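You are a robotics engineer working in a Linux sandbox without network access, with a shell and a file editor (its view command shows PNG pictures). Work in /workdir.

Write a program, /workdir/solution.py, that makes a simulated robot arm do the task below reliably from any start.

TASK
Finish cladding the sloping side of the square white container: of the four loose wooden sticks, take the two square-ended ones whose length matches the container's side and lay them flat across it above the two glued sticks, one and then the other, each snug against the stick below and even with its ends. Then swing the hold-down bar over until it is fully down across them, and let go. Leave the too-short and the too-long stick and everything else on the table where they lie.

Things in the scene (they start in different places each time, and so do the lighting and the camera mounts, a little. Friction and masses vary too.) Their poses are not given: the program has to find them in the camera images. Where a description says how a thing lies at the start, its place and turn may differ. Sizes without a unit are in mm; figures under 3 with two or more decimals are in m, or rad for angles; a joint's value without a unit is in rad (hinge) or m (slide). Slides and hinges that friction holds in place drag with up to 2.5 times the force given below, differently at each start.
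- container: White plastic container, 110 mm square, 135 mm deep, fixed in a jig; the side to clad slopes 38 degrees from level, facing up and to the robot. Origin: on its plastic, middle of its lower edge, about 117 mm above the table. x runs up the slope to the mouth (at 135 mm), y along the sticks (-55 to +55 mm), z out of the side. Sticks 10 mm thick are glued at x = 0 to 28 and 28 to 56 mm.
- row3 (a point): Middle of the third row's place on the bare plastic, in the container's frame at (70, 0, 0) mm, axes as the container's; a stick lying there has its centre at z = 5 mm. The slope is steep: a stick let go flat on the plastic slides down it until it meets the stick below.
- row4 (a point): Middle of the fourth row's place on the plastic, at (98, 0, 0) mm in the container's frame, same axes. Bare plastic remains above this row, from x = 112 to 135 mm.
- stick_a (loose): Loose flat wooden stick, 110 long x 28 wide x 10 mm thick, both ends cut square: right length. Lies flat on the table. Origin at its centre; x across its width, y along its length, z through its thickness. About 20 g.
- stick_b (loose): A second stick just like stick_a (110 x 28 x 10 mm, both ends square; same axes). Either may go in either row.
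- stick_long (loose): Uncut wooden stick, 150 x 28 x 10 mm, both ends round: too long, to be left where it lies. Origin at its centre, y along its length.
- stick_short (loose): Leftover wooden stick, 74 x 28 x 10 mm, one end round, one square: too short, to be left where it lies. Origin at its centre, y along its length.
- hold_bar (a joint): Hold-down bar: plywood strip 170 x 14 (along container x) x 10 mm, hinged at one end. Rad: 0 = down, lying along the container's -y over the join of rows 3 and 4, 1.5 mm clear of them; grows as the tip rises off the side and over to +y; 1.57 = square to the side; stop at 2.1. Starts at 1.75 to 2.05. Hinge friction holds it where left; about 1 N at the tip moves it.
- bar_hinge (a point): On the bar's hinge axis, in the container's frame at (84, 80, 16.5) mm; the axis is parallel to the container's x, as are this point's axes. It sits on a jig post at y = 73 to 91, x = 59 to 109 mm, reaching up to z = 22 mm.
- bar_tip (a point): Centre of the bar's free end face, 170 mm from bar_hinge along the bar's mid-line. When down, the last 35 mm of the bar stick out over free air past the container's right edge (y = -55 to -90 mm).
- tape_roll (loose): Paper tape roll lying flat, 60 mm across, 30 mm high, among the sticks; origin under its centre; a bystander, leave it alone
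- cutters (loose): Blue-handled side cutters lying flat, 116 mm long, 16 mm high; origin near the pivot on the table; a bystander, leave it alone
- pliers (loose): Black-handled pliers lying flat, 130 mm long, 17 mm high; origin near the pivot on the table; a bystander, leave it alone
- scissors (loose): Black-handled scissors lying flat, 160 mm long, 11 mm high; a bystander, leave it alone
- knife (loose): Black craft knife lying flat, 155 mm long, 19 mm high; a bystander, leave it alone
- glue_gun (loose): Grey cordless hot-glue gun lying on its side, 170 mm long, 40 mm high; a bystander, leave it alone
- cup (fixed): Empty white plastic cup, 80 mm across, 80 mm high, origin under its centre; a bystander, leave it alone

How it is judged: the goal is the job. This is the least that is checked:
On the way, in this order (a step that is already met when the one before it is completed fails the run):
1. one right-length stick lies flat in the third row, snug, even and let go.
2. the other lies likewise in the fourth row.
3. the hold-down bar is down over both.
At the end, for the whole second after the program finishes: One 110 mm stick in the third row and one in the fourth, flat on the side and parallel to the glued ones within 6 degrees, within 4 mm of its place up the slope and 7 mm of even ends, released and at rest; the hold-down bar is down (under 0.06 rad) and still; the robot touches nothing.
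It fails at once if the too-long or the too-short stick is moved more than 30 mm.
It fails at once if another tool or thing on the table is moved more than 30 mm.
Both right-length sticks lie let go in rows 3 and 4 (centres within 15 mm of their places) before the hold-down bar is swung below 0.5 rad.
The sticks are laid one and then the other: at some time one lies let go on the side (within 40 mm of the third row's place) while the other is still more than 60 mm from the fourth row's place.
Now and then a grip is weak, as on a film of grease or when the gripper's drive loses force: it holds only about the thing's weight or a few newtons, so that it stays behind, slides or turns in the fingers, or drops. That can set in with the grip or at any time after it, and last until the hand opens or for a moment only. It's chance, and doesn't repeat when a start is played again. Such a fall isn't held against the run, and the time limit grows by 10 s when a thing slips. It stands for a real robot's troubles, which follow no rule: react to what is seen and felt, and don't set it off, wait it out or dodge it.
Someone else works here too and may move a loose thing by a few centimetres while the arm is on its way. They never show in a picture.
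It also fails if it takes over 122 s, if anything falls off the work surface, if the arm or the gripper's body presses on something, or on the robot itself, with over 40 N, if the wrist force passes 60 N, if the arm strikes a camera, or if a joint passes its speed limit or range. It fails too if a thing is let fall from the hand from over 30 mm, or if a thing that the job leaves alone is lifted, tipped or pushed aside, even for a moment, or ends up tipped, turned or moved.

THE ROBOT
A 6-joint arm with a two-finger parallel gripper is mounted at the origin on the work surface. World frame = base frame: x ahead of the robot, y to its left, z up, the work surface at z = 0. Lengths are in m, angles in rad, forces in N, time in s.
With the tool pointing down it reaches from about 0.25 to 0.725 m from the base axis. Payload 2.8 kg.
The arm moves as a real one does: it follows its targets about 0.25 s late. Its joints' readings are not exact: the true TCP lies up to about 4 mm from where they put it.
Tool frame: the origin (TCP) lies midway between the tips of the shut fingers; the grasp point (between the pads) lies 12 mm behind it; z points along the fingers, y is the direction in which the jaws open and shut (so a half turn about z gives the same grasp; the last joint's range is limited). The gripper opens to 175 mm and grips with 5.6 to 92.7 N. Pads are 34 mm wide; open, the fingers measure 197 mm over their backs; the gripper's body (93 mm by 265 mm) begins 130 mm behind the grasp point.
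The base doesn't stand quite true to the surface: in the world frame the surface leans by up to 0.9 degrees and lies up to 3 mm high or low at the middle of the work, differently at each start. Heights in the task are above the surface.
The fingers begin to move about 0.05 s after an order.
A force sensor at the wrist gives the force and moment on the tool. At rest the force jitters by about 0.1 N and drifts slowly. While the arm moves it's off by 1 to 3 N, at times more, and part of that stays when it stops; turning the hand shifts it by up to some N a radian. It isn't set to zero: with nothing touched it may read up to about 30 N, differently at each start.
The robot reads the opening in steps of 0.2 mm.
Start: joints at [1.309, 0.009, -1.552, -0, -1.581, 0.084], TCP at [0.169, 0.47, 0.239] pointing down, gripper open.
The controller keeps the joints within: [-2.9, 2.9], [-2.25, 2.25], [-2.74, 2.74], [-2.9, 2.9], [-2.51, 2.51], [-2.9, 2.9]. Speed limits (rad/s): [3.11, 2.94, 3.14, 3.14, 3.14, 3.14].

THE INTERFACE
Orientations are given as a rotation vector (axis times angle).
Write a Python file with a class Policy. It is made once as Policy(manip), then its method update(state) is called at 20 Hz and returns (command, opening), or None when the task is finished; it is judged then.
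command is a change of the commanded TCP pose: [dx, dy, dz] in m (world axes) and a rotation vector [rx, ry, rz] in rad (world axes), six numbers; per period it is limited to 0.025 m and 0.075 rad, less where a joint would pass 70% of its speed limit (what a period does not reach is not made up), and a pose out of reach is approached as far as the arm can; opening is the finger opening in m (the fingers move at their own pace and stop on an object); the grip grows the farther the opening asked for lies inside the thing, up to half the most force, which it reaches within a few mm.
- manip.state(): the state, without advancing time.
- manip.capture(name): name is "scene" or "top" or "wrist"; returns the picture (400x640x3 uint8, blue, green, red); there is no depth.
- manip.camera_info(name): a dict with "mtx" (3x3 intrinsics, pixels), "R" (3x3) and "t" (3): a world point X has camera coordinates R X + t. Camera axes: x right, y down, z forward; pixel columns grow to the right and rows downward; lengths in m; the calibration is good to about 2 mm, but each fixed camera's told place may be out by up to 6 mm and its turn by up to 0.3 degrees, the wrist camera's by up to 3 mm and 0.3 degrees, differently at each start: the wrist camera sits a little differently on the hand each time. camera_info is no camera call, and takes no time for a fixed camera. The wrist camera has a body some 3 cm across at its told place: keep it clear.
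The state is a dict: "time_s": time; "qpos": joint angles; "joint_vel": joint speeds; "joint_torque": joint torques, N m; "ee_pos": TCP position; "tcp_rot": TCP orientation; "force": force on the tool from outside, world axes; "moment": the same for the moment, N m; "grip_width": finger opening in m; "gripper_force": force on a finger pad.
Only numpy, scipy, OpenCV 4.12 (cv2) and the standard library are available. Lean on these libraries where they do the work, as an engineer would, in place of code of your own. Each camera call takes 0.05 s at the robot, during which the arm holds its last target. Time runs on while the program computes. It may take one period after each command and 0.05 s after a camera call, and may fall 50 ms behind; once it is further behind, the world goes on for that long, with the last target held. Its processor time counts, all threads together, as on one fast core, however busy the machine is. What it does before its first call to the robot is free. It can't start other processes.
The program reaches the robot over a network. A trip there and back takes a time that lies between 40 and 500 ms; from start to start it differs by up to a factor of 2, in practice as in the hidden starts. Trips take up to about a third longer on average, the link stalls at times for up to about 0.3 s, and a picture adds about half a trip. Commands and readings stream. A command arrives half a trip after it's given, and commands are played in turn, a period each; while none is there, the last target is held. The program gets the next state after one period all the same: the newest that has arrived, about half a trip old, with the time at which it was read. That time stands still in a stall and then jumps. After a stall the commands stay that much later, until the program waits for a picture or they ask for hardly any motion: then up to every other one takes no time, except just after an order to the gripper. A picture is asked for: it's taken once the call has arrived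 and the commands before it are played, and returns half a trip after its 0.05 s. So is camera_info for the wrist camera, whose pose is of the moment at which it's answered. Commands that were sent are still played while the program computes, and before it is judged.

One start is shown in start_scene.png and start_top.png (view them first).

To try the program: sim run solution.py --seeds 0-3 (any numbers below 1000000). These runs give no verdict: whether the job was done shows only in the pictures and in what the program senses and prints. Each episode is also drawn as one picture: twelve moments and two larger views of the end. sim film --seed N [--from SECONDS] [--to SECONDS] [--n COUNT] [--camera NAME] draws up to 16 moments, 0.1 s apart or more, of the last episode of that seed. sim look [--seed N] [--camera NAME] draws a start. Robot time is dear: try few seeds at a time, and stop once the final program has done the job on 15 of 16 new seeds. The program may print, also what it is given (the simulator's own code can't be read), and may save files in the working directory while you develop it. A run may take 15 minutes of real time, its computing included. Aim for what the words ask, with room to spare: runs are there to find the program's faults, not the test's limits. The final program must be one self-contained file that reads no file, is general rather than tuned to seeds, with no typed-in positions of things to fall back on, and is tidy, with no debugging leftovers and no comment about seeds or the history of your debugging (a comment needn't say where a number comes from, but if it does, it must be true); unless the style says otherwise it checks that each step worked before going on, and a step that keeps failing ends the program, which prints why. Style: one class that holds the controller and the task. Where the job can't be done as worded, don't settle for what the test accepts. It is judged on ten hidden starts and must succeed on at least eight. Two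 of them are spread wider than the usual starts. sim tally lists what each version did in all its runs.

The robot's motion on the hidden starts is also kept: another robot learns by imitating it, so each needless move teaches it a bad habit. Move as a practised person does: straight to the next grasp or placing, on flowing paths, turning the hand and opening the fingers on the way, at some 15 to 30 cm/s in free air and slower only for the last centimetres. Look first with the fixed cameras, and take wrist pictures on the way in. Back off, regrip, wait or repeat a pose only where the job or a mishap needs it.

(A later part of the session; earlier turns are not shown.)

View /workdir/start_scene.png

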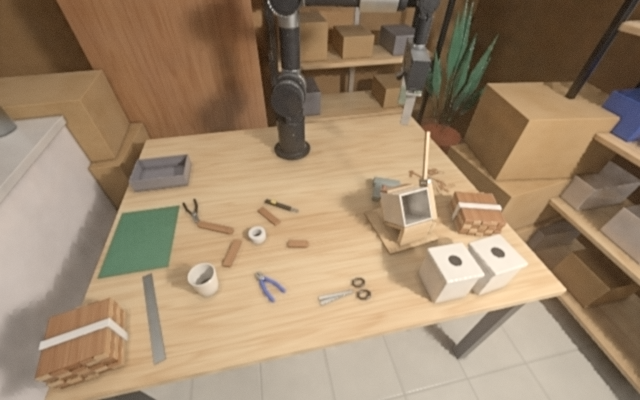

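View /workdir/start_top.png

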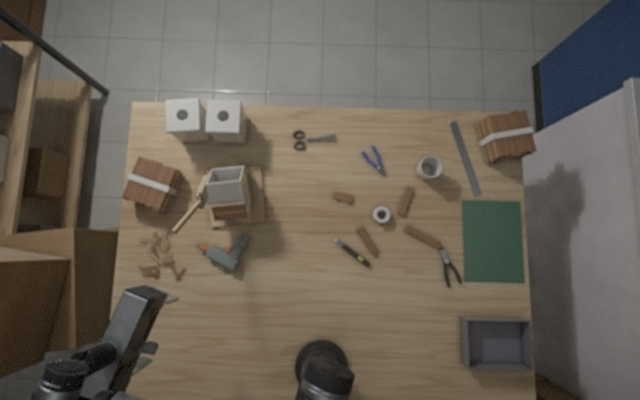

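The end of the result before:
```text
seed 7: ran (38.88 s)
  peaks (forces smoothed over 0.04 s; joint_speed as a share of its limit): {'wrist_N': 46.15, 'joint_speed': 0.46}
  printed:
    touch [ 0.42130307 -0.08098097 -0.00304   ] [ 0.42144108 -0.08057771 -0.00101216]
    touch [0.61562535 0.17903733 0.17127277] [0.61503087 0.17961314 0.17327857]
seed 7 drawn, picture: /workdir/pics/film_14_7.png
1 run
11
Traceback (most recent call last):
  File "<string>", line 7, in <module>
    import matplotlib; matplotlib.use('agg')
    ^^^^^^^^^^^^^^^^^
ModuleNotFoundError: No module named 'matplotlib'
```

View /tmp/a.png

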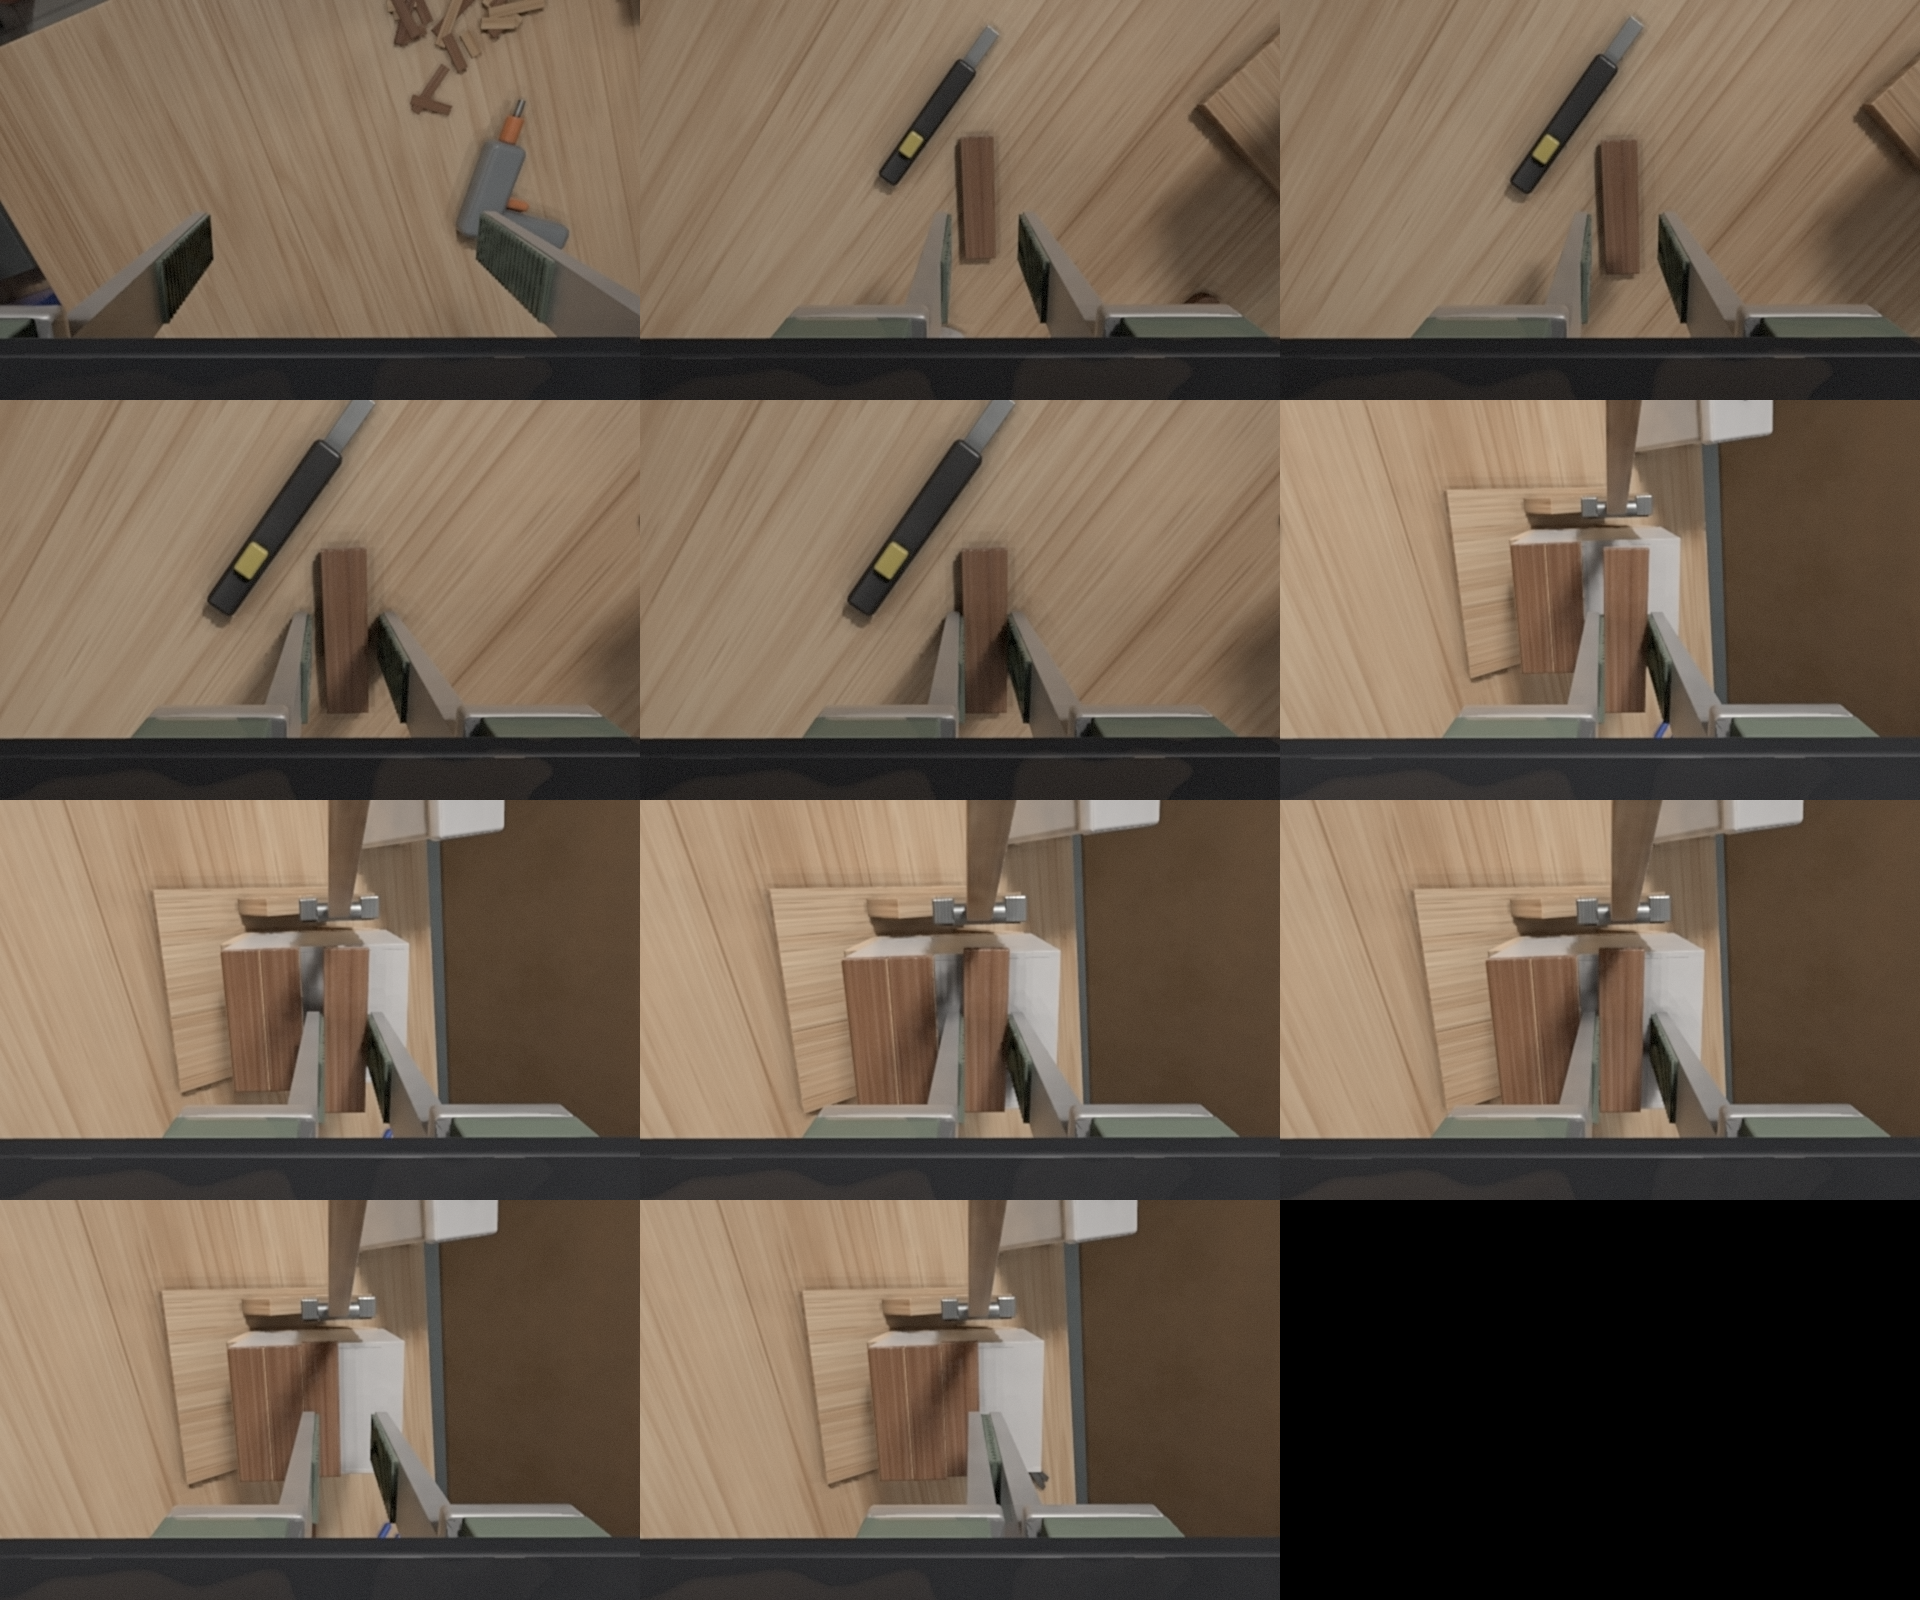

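```bash
cd /workdir; python3 -c "
import pickle,cv2,numpy as np
np.set_printoptions(suppress=True,linewidth=200,precision=1)
log,pics=pickle.load(open('e/x0.pkl','rb'))
for p in pics: print(p[0],p[5],p[3]['time_s'],p[4]['time_s'],p[3]['ee_pos']*1e3,p[4]['ee_pos']*1e3)
for i,(st,p,r,o) in enumerate(log):
  if (70<i<130 and i%2==0) or (i>=130 and (i%6==0 or 190<i<290 and i%2==0 or 480<i<560 and i%2==0)): print(i,'%.2f'%st['time_s'],p*1e3,(st['ee_pos']-p)*1e3,st['force']-log[0][0]['force'],o,'%.1f %.1f'%(st['grip_width']*1e3,st['gripper_force']), np.round(st['qpos'][3:],1))
W=[p[1] for p in pics if p[0]=='wrist']
cv2.imwrite('/tmp/a.png',np.vstack([np.hstack([cv2.resize(W[i][90:340,190:450],None,fx=3.5,fy=3.5,interpolation=cv2.INTER_CUBIC) for i in r]) for r in((2,6),(8,10))]))
cv2.imwrite('/tmp/b.png',cv2.resize(W[0][190:340,130:580],None,fx=4,fy=4,interpolation=cv2.INTER_CUBIC))
"
```

View /tmp/a.png

View /tmp/b.png

```text
top 0 0.35 0.35 [169.4 470.1 237.9] [169.4 470.1 237.9]
wrist 0 0.8917 1.1833 [169.3 470.1 237.9] [169.3 470.1 237.9]
wrist 88 6.1667 6.5083 [420.9 -80.6  69.3] [421.8 -80.8  61.8]
wrist 98 7.5417 7.85 [421.4 -80.7  60.6] [421.4 -80.7  60.6]
wrist 227 14.825 15.1333 [421.5 -80.6  -1.1] [421.5 -80.6  -1.1]
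wrist 257 17.1583 17.4667 [421.4 -80.6  -1.1] [421.4 -80.6  -1.1]
wrist 335 21.8333 22.175 [573.3 186.2 227.9] [573.4 186.7 227.1]
top 335 22.7167 22.7167 [573.4 186.8 227. ] [573.4 186.8 227. ]
scene 335 23.2417 23.2417 [573.4 186.8 227. ] [573.4 186.8 227. ]
wrist 353 24.65 24.9583 [591.5 183.8 203.7] [591.6 183.7 203.5]
wrist 483 31.975 32.3333 [616.1 180.1 173.9] [616.1 180.1 173.9]
wrist 503 33.8833 34.1917 [614.2 180.4 172.3] [614.2 180.4 172.3]
wrist 523 35.725 36.05 [579.6 185.5 218.4] [579.4 185.6 218.8]
wrist 533 37.0667 37.4333 [579.3 185.7 218.9] [579.3 185.7 218.9]
72 4.81 [421.3 -81.  198.4] [-48.   62.9  28.9] [-0.4  0.6  0.3] 0.044 44.1 0.0 [ 0.  -1.6 -1.9]
74 4.91 [421.3 -81.  187.1] [-36.4  46.9  33.3] [-0.2 -0.4 -0.2] 0.044 44.1 0.0 [ 0.  -1.6 -2. ]
76 5.00 [421.3 -81.  167.5] [-27.   33.8  47.1] [ 0.2 -0.   0.5] 0.044 44.1 0.0 [ 0.  -1.6 -2.1]
78 5.10 [421.3 -81.  143.1] [-18.5  21.8  66.3] [0.1 0.1 0. ] 0.044 44.1 0.0 [ 0.  -1.6 -2.2]
80 5.18 [421.3 -81.  116.9] [-12.9  13.9  88.8] [ 0.6 -1.1 -0.5] 0.044 44.1 0.0 [ 0.  -1.5 -2.2]
82 5.26 [421.3 -81.   92.5] [ -9.2   8.6 110.9] [ 0.4 -0.4  0.2] 0.044 44.1 0.0 [ 0.  -1.5 -2.2]
84 5.39 [421.3 -81.   72.9] [ -4.3   3.4 126.5] [-0.5 -0.4 -0. ] 0.044 44.1 0.0 [ 0.  -1.5 -2.3]
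86 5.47 [421.3 -81.   61.6] [ -0.6   1.8 133. ] [0.3 0.2 1.9] 0.044 44.1 0.0 [ 0.  -1.5 -2.3]
88 5.60 [421.3 -81.   60. ] [  0.7   0.9 116. ] [-0.   0.2  0.1] 0.044 44.1 0.0 [ 0.  -1.5 -2.3]
90 6.62 [421.3 -81.   60. ] [0.4 0.2 1.3] [-0.2  0.   0.4] 0.044 44.1 0.0 [ 0.  -1.2 -2.3]
92 6.70 [421.3 -81.   60. ] [0.3 0.3 1. ] [-0.2  0.1  0.3] 0.044 44.1 0.0 [ 0.  -1.2 -2.3]
94 6.81 [421.3 -81.   60. ] [0.2 0.3 0.8] [-0.3  0.1  0.2] 0.044 44.1 0.0 [ 0.  -1.2 -2.3]
96 6.90 [421.3 -81.   60. ] [0.2 0.3 0.7] [-0.2  0.1  0.1] 0.044 44.1 0.0 [ 0.  -1.2 -2.3]
98 7.02 [421.3 -81.   59.4] [0.2 0.3 1.3] [-0.1  0.2  0.3] 0.044 44.1 0.0 [ 0.  -1.2 -2.3]
100 7.95 [421.3 -81.   55.2] [0.1 0.3 5.4] [-0.2  0.1  0.2] 0.044 44.1 0.0 [ 0.  -1.2 -2.3]
102 8.04 [421.3 -81.   47.9] [ 0.1  0.3 12.7] [-0.   0.1  0.2] 0.044 44.1 0.0 [ 0.  -1.2 -2.3]
104 8.12 [421.3 -81.   38.8] [ 0.1  0.3 21.8] [-0.1  0.2  0.3] 0.044 44.1 0.0 [ 0.  -1.2 -2.3]
106 8.25 [421.3 -81.   29.2] [ 0.1  0.3 31.5] [-0.1  0.2  0.1] 0.044 44.1 0.0 [ 0.  -1.2 -2.3]
108 8.33 [421.3 -81.   20.1] [ 0.2  0.3 40.5] [-0.1  0.2  0.3] 0.044 44.1 0.0 [ 0.  -1.2 -2.3]
110 8.43 [421.3 -81.   12.8] [ 0.4  0.3 46.3] [-0.5  0.3  0.6] 0.044 44.1 0.0 [ 0.  -1.2 -2.3]
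112 8.54 [421.3 -81.    8.6] [ 0.5  0.3 46.3] [-0.5  0.3  0.5] 0.044 44.1 0.0 [ 0.  -1.2 -2.3]
114 8.62 [421.3 -81.    8. ] [ 0.4  0.3 42.2] [-0.3  0.4  0.7] 0.044 44.1 0.0 [ 0.  -1.2 -2.3]
116 8.75 [421.3 -81.    8. ] [ 0.2  0.3 31.6] [-0.2 -0.   0.2] 0.044 44.1 0.0 [ 0.  -1.2 -2.3]
118 8.84 [421.3 -81.    8. ] [ 0.   0.3 23.5] [-0.1 -0.1 -0. ] 0.044 44.1 0.0 [ 0.  -1.2 -2.3]
120 8.93 [421.3 -81.    8. ] [-0.1  0.3 16.5] [-0.4  0.  -0.4] 0.044 44.1 0.0 [ 0.  -1.1 -2.3]
122 9.04 [421.3 -81.    7.9] [-0.2  0.3  8.5] [-0.2  0.2 -0.4] 0.044 44.1 0.0 [ 0.  -1.1 -2.3]
124 9.13 [421.3 -81.    7.6] [-0.3  0.3  4.9] [-0.1  0.  -0.6] 0.044 44.1 0.0 [ 0.  -1.1 -2.3]
126 9.25 [421.3 -81.    7.4] [0.  0.3 2.9] [-0.2  0.2 -0.3] 0.044 44.1 0.0 [ 0.  -1.1 -2.3]
128 9.34 [421.3 -81.    7.2] [0.3 0.3 2.5] [-0.2  0.  -0.1] 0.044 44.1 0.0 [ 0.  -1.1 -2.3]
132 9.55 [421.3 -81.    6.7] [0.3 0.3 2.3] [-0.3  0.2  0.2] 0.044 44.1 0.0 [ 0.  -1.1 -2.3]
138 9.84 [421.3 -81.    6. ] [0.2 0.3 2.1] [-0.3 -0.1  0.1] 0.044 44.1 0.0 [ 0.  -1.1 -2.3]
144 10.12 [421.3 -81.    5.2] [0.2 0.4 2.1] [-0.3  0.3  0.2] 0.044 44.1 0.0 [ 0.  -1.1 -2.3]
150 10.45 [421.3 -81.    4.5] [0.1 0.4 2.1] [-0.2  0.1  0.2] 0.044 44.1 0.0 [ 0.  -1.1 -2.3]
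156 10.72 [421.3 -81.    3.8] [0.1 0.4 2.1] [-0.3  0.2  0.1] 0.044 44.1 0.0 [ 0.  -1.1 -2.3]
162 11.03 [421.3 -81.    3.1] [0.1 0.4 2.1] [-0.1  0.2 -0. ] 0.044 44.1 0.0 [ 0.  -1.1 -2.3]
168 11.33 [421.3 -81.    2.4] [0.1 0.4 2.1] [-0.2 -0.   0.1] 0.044 44.1 0.0 [ 0.  -1.1 -2.3]
174 11.64 [421.3 -81.    1.6] [0.1 0.4 2.1] [0.  0.1 0.1] 0.044 44.1 0.0 [ 0.  -1.1 -2.3]
180 11.93 [421.3 -81.    0.9] [0.1 0.4 2.4] [0.1 0.1 0.1] 0.044 44.1 0.0 [ 0.  -1.1 -2.3]
186 12.25 [421.3 -81.    0.2] [0.1 0.4 2.1] [-0.1  0.   0.2] 0.044 44.1 0.0 [ 0.  -1.1 -2.3]
192 12.54 [421.3 -81.   -0.5] [0.1 0.4 2.1] [-0.3 -0.  -0.1] 0.044 44.1 0.0 [ 0.  -1.1 -2.3]
194 12.64 [421.3 -81.   -0.8] [0.1 0.4 2. ] [-0.1  0.2 -0. ] 0.044 44.1 0.0 [ 0.  -1.1 -2.3]
196 12.73 [421.3 -81.   -1. ] [0.1 0.4 2.1] [-0.2  0.2  0. ] 0.044 44.1 0.0 [ 0.  -1.1 -2.3]
198 12.84 [421.3 -81.   -1.2] [0.1 0.4 2.1] [-0.1  0.2  0.1] 0.044 44.1 0.0 [ 0.  -1.1 -2.3]
200 12.95 [421.3 -81.   -1.5] [0.1 0.4 2. ] [-0.1  0.3 -0. ] 0.044 44.1 0.0 [ 0.  -1.1 -2.3]
202 13.04 [421.3 -81.   -1.7] [0.1 0.4 2.1] [-0.2  0.2  0.1] 0.044 44.1 0.0 [ 0.  -1.1 -2.3]
204 13.14 [421.3 -81.   -2. ] [0.1 0.4 2.1] [-0.3  0.2 -0. ] 0.044 44.1 0.0 [ 0.  -1.1 -2.3]
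206 13.25 [421.3 -81.   -2.2] [0.1 0.4 2. ] [-0.2  0.2  0.1] 0.044 44.1 0.0 [ 0.  -1.1 -2.3]
208 13.34 [421.3 -81.   -2.4] [0.1 0.4 2.1] [-0.2 -0.   0. ] 0.044 44.1 0.0 [ 0.  -1.1 -2.3]
210 13.43 [421.3 -81.   -2.7] [0.1 0.4 2.1] [-0.2 -0.1  0.1] 0.044 44.1 0.0 [ 0.  -1.1 -2.3]
212 13.49 [421.3 -81.   -2.9] [0.1 0.4 2.2] [-0.1  0.1  0.2] 0.044 44.1 0.0 [ 0.  -1.1 -2.3]
214 13.65 [421.3 -81.   -1.8] [0.1 0.4 0.8] [-0.7  0.2  3.9] 0.044 44.1 1.9 [ 0.  -1.1 -2.3]
216 13.75 [421.3 -81.   -1.8] [0.1 0.4 0.8] [-1.7  0.6  6.9] 0.044 44.1 3.5 [ 0.  -1.1 -2.3]
218 13.84 [421.3 -81.   -1.8] [0.1 0.4 0.8] [-2.7  0.6 10.3] 0.044 44.1 5.1 [ 0.  -1.1 -2.3]
220 13.94 [421.3 -81.   -1.8] [0.1 0.4 0.8] [-3.5  1.  14.3] 0.044 44.1 7.2 [ 0.  -1.1 -2.3]
222 14.04 [421.3 -81.   -1.8] [0.1 0.4 0.7] [-3.9  1.2 17.2] 0.044 44.1 8.6 [ 0.  -1.1 -2.3]
224 14.12 [421.3 -81.   -1.8] [0.1 0.4 0.7] [-3.8  1.3 17.4] 0.044 44.1 8.6 [ 0.  -1.1 -2.3]
226 14.19 [421.3 -81.   -1.8] [0.1 0.4 0.7] [-3.8  1.2 17.4] 0.044 44.1 8.6 [ 0.  -1.1 -2.3]
228 15.16 [421.3 -81.   -1.2] [0.1 0.4 0.1] [-3.8  1.2 17.3] 0.044 44.1 8.6 [ 0.  -1.1 -2.3]
230 15.22 [421.3 -81.    0. ] [ 0.1  0.4 -1.1] [-3.7  1.2 17.3] 0.044 44.1 8.6 [ 0.  -1.1 -2.3]
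232 15.38 [421.3 -81.    0.7] [ 0.1  0.4 -1.7] [-4.   1.3 17.3] 0.044 44.1 8.6 [ 0.  -1.1 -2.3]
234 15.47 [421.3 -81.    0.7] [ 0.2  0.4 -1.7] [-3.8  1.2 17.2] 0.044 44.1 8.6 [ 0.  -1.1 -2.3]
236 15.58 [421.3 -81.    0.7] [ 0.1  0.4 -1.7] [-3.9  1.3 17.2] 0.044 44.1 8.6 [ 0.  -1.1 -2.3]
238 15.68 [421.3 -81.    0.7] [ 0.1  0.4 -1.8] [-3.8  1.3 17.3] 0.044 44.1 8.6 [ 0.  -1.1 -2.3]
240 15.78 [421.3 -81.    0.7] [ 0.2  0.4 -1.7] [-3.8  1.3 17.3] 0.044 44.1 8.6 [ 0.  -1.1 -2.3]
242 15.88 [421.3 -81.    0.7] [ 0.1  0.4 -1.8] [-3.8  1.2 17.3] 0.015 44.1 8.6 [ 0.  -1.1 -2.3]
244 15.98 [421.3 -81.    0.7] [ 0.1  0.4 -1.7] [-2.   0.8 14.6] 0.015 44.1 7.3 [ 0.  -1.1 -2.3]
246 16.07 [421.3 -81.    0.7] [ 0.1  0.4 -1.7] [-1.7  0.7 11.3] 0.015 44.1 5.5 [ 0.  -1.1 -2.3]
248 16.18 [421.3 -81.    0.7] [ 0.1  0.4 -1.7] [-1.   0.5 10.7] 0.015 44.1 5.3 [ 0.  -1.1 -2.3]
250 16.28 [421.3 -81.    0.7] [ 0.3  0.5 -1.7] [6.3 5.7 2.9] 0.015 30.2 2.4 [ 0.  -1.1 -2.3]
252 16.37 [421.3 -81.    0.7] [ 0.1  0.4 -1.7] [0.6 0.6 6.6] 0.015 27.8 46.4 [ 0.  -1.1 -2.3]
254 16.48 [421.3 -81.    0.7] [ 0.1  0.4 -1.7] [0.7 0.6 6.7] 0.015 27.8 46.4 [ 0.  -1.1 -2.3]
256 16.57 [421.3 -81.    0.7] [ 0.1  0.4 -1.7] [0.6 0.5 6.6] 0.015 27.8 46.4 [ 0.  -1.1 -2.3]
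258 17.52 [421.3 -81.    5. ] [ 0.1  0.4 -6.1] [0.6 0.4 6.5] 0.015 27.8 46.4 [ 0.  -1.1 -2.3]
260 17.62 [421.3 -81.   17.2] [  0.1   0.4 -18.3] [0.7 0.5 6.7] 0.015 27.8 46.4 [ 0.  -1.1 -2.3]
262 17.71 [421.3 -81.   35.7] [  0.1   0.4 -36.8] [0.6 0.5 6.6] 0.015 27.8 46.4 [ 0.  -1.1 -2.3]
264 17.82 [421.3 -81.   59.2] [  0.1   0.4 -60.3] [0.7 0.5 6.7] 0.015 27.8 46.4 [ 0.  -1.1 -2.3]
266 17.92 [421.3 -81.   86.2] [  0.1   0.4 -87.3] [ 1.4  0.2 -0. ] 0.015 27.8 45.8 [ 0.  -1.1 -2.3]
268 18.01 [421.3 -81.  115.4] [  -2.1    0.6 -115. ] [-0.3  0.  -1.3] 0.015 27.8 45.7 [ 0.  -1.1 -2.3]
270 18.11 [421.3 -81.  145.3] [  -2.3    0.6 -137.5] [-0.5  0.2 -2.1] 0.015 27.8 45.7 [ 0.  -1.1 -2.3]
272 18.17 [421.3 -81.  174.4] [  -1.5    0.6 -159.2] [-0.1  0.5 -1.7] 0.015 27.8 45.7 [ 0.  -1.1 -2.3]
274 18.32 [421.3 -81.  201.5] [   0.7    0.4 -161.9] [-0.5  0.2 -0.9] 0.015 27.8 45.7 [ 0.  -1.2 -2.3]
276 18.40 [421.3 -81.  224.9] [   0.5    0.4 -172.2] [-0.3  0.3 -1.3] 0.015 27.8 45.7 [ 0.  -1.2 -2.3]
278 18.51 [421.3 -81.  243.5] [   0.8    0.4 -166.5] [-0.   0.  -0.4] 0.015 27.8 45.7 [ 0.  -1.3 -2.3]
280 18.62 [421.3 -81.  255.6] [   1.5    0.3 -149.9] [ 0.3  0.1 -1.4] 0.015 27.8 45.7 [ 0.  -1.3 -2.3]
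282 18.72 [421.3 -81.  260. ] [   2.     0.3 -126. ] [-0.7  0.2 -0.5] 0.015 27.8 45.7 [ 0.  -1.4 -2.3]
284 18.82 [422.2 -79.4 259.8] [  1.3  -1.3 -97.5] [0.4 0.2 0.7] 0.015 27.8 45.7 [ 0.  -1.4 -2.3]
286 18.92 [424.8 -74.8 259.2] [ -1.3  -6.  -70. ] [-0.6  0.8  1.1] 0.015 27.8 45.7 [ 0.  -1.5 -2.3]
288 18.98 [429.  -67.4 258.3] [ -5.5 -13.3 -52.7] [-0.1  0.3  0.4] 0.015 27.8 45.7 [ 0.  -1.5 -2.3]
294 19.27 [449.  -32.1 253.9] [-26.4 -48.5  -2.1] [-0.4 -0.4  1. ] 0.015 27.8 45.7 [ 0.  -1.6 -2.3]
300 19.62 [476.8  16.7 247.7] [-48.6 -87.   11.8] [-0.  -0.3 -0.1] 0.015 27.8 45.7 [ 0.  -1.6 -2.2]
306 19.93 [507.6  70.9 240.9] [ -60.5 -108.3   14.8] [-0.2  0.1 -0.3] 0.015 27.8 45.7 [ 0.  -1.5 -2.1]
312 20.20 [536.9 122.5 234.4] [ -65.4 -116.4   15.7] [-0.   0.7  0.1] 0.015 28.0 4.7 [-0.  -1.4 -1.8]
318 20.51 [560.  163.2 229.3] [ -57.6 -104.    13.8] [-0.8 -0.4 -0.6] 0.015 28.0 4.6 [-0.1 -1.2 -1.5]
324 20.80 [572.3 184.9 226.5] [-41.2 -76.1  11.9] [0.5 0.4 0.6] 0.015 28.0 4.6 [-0.3 -1.1 -1.1]
330 21.12 [573.3 186.5 226.3] [-17.1 -32.2   6.8] [-0.1  0.6 -0.5] 0.015 28.0 4.6 [-0.5 -1.  -0.7]
336 23.29 [575.1 186.2 223.9] [-1.8  0.7  3.1] [-0.2 -0.2 -0.3] 0.015 28.0 4.6 [-0.6 -1.  -0.5]
342 23.58 [589.6 183.6 205.2] [-16.2   3.2  21.8] [-0.2 -0.1 -0.3] 0.015 28.0 4.6 [-0.6 -1.  -0.5]
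348 23.89 [591.4 183.3 202.7] [-14.6   5.3  19.6] [-0.5  0.2  0.3] 0.015 28.0 4.6 [-0.6 -1.  -0.4]
354 25.01 [593.2 183.  200.4] [-1.6  0.7  3. ] [-0.2 -0.  -0.1] 0.015 28.0 4.6 [-0.6 -0.9 -0.4]
360 25.32 [606.7 180.6 182.9] [-15.1   3.   20.3] [-0.3 -0.1 -0.3] 0.015 28.0 4.6 [-0.6 -0.9 -0.4]
366 25.62 [608.4 180.3 180.6] [-13.4   3.   18.7] [-0.6 -0.3  0.4] 0.015 28.0 4.6 [-0.6 -0.9 -0.4]
372 25.87 [608.6 180.3 180.4] [-4.9  0.7  5.7] [-0.1  0.2 -0.7] 0.015 28.0 4.6 [-0.6 -0.9 -0.4]
378 26.16 [609.  180.2 179.9] [-1.4  0.1  1.2] [-0.3 -0.2 -0.2] 0.015 28.0 4.6 [-0.6 -0.8 -0.4]
384 26.52 [609.4 180.1 179.3] [-1.2  0.2  1.1] [-0.3  0.  -0.4] 0.015 28.0 4.6 [-0.6 -0.8 -0.4]
390 26.81 [609.9 180.  178.7] [-0.8  0.4  1.7] [-0.4  0.1 -0.3] 0.015 28.0 4.6 [-0.6 -0.8 -0.4]
396 27.12 [610.3 180.  178.2] [-0.8  0.5  1.7] [-0.3 -0.1 -0.2] 0.015 28.0 4.6 [-0.6 -0.8 -0.4]
402 27.42 [610.8 179.9 177.6] [-0.7  0.5  1.7] [-0.1 -0.  -0.3] 0.015 28.0 4.6 [-0.6 -0.8 -0.4]
408 27.71 [611.2 179.8 177. ] [-0.7  0.5  1.7] [-0.2 -0.1 -0.2] 0.015 28.0 4.6 [-0.6 -0.8 -0.4]
414 27.99 [611.6 179.7 176.5] [-0.8  0.5  1.8] [-0.2 -0.1 -0.3] 0.015 28.0 4.6 [-0.6 -0.8 -0.4]
420 28.32 [612.1 179.7 175.9] [-0.8  0.5  1.7] [-0.4  0.1 -0.1] 0.015 28.0 4.6 [-0.6 -0.8 -0.4]
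426 28.62 [612.5 179.6 175.3] [-0.8  0.5  1.8] [-0.2  0.2 -0.1] 0.015 28.0 4.6 [-0.6 -0.8 -0.4]
432 28.88 [612.9 179.5 174.8] [-0.8  0.5  1.8] [-0.4  0.1 -0.1] 0.015 28.0 4.6 [-0.6 -0.8 -0.4]
438 29.20 [613.4 179.4 174.2] [-0.8  0.5  1.8] [-0.2  0.2 -0.2] 0.015 28.0 4.6 [-0.6 -0.8 -0.4]
444 29.52 [613.8 179.4 173.6] [-0.8  0.5  1.8] [-0.2  0.2 -0.1] 0.015 28.0 4.6 [-0.6 -0.8 -0.4]
450 29.80 [614.2 179.3 173.1] [-0.8  0.5  1.8] [-0.4  0.  -0.2] 0.015 28.0 4.6 [-0.6 -0.8 -0.4]
456 30.11 [614.7 179.2 172.5] [-0.8  0.5  1.8] [-0.5  0.1 -0.3] 0.015 28.0 4.6 [-0.6 -0.8 -0.4]
462 30.41 [615.1 179.1 171.9] [-0.7  0.5  1.8] [-0.4  0.  -0.1] 0.015 28.0 4.6 [-0.6 -0.8 -0.4]
468 30.66 [615.6 179.1 171.4] [-0.8  0.5  1.8] [-0.9  0.2  0.3] 0.015 28.0 4.6 [-0.6 -0.8 -0.4]
474 31.00 [614.9 179.2 172.2] [0.6 0.7 1.3] [-7.2  0.4  7.4] 0.015 28.0 6.1 [-0.6 -0.8 -0.4]
480 31.30 [614.9 179.2 172.2] [1.2 0.9 1.7] [-9.3  0.7 10.4] 0.015 28.0 7.4 [-0.6 -0.8 -0.4]
482 31.42 [614.9 179.2 172.2] [1.2 0.9 1.7] [-9.4  0.7 10.4] 0.015 28.0 7.4 [-0.6 -0.8 -0.4]
484 32.38 [614.6 179.2 172.6] [1.5 0.9 1.2] [-9.3  0.8 10.3] 0.015 28.0 7.4 [-0.6 -0.8 -0.4]
486 32.48 [614.3 179.3 173. ] [1.8 0.8 0.9] [-9.4  0.8 10.4] 0.015 28.0 7.4 [-0.6 -0.8 -0.4]
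488 32.59 [614.3 179.3 173. ] [1.8 0.8 0.9] [-9.3  0.8 10.4] 0.015 28.0 7.4 [-0.6 -0.8 -0.4]
490 32.69 [614.3 179.3 173. ] [1.8 0.8 0.9] [-9.6  0.8 10.3] 0.015 28.0 7.4 [-0.6 -0.8 -0.4]
492 32.79 [614.3 179.3 173. ] [1.8 0.8 0.9] [-9.3  0.6 10.2] 0.015 28.0 7.4 [-0.6 -0.8 -0.4]
494 32.89 [614.3 179.3 173. ] [1.8 0.8 0.9] [-9.4  0.8 10.3] 0.034 28.0 7.4 [-0.6 -0.8 -0.4]
496 32.98 [614.3 179.3 173. ] [1.8 0.8 0.9] [-9.3  0.8 10.4] 0.034 28.0 7.4 [-0.6 -0.8 -0.4]
498 33.08 [614.3 179.3 173. ] [1.8 0.8 0.9] [-9.3  0.8 10.4] 0.034 28.0 7.3 [-0.6 -0.8 -0.4]
500 33.17 [614.3 179.3 173. ] [1.8 0.8 0.9] [-9.3  0.9 10.4] 0.034 28.0 7.4 [-0.6 -0.8 -0.4]
502 33.30 [614.3 179.3 173. ] [ 0.5  1.  -0.3] [-44.7  10.5  16.8] 0.034 32.1 20.9 [-0.6 -0.8 -0.4]
504 34.25 [611.7 179.7 176.4] [ 2.5  0.7 -4.1] [-42.8  10.   13.3] 0.034 33.6 18.8 [-0.6 -0.8 -0.4]
506 34.33 [605.2 180.9 184.8] [  8.9  -0.4 -12.5] [-42.8   9.9  13.4] 0.034 33.6 18.8 [-0.6 -0.8 -0.4]
508 34.45 [596.8 182.4 195.7] [ 17.4  -1.9 -23.5] [-42.9   9.9  13.1] 0.034 33.6 18.8 [-0.6 -0.8 -0.4]
510 34.53 [588.4 183.8 206.7] [ 25.8  -3.4 -34.4] [-42.9   9.9  13.1] 0.034 33.6 18.8 [-0.6 -0.8 -0.4]
512 34.66 [581.9 185.  215.1] [ 32.2  -4.5 -42.8] [-34.5   8.8   8.8] 0.034 33.6 14.5 [-0.6 -0.8 -0.4]
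514 34.76 [579.3 185.4 218.5] [ 35.1  -5.3 -44. ] [ 0.4  0.5 -0.4] 0.034 33.9 0.1 [-0.6 -0.8 -0.4]
516 34.86 [579.3 185.4 218.5] [ 32.2  -6.5 -38. ] [ 0.7 -0.3 -0.8] 0.034 34.1 0.0 [-0.6 -0.8 -0.4]
518 34.95 [579.3 185.4 218.5] [ 26.3  -5.2 -29.8] [-0.2 -0.  -0.1] 0.034 34.1 0.0 [-0.6 -0.9 -0.4]
520 35.05 [579.3 185.4 218.5] [ 18.9  -2.9 -20. ] [-0.   0.2  0.5] 0.034 34.1 0.0 [-0.6 -0.9 -0.4]
522 35.16 [579.3 185.4 218.5] [ 11.6  -1.1 -11.2] [-0.1 -0.3  0.2] 0.034 34.1 0.0 [-0.6 -0.9 -0.4]
524 36.06 [579.3 185.4 218.5] [0.1 0.2 0.3] [-0.3 -0.1 -0.2] 0 34.1 0.0 [-0.6 -1.  -0.4]
526 36.20 [579.3 185.4 218.5] [0.  0.2 0.4] [-0.1 -0.  -0.1] 0 34.1 0.0 [-0.6 -1.  -0.4]
528 36.28 [579.3 185.4 218.5] [0.  0.2 0.4] [-0.  -0.1 -0.1] 0 34.1 0.0 [-0.6 -1.  -0.4]
530 36.39 [579.3 185.4 218.5] [0.  0.2 0.4] [-0.1  0.  -0.1] 0 34.1 0.0 [-0.6 -1.  -0.4]
532 36.49 [579.3 185.4 218.5] [0.  0.2 0.4] [-0.2  0.1 -0.1] 0 22.1 0.0 [-0.6 -1.  -0.4]
```

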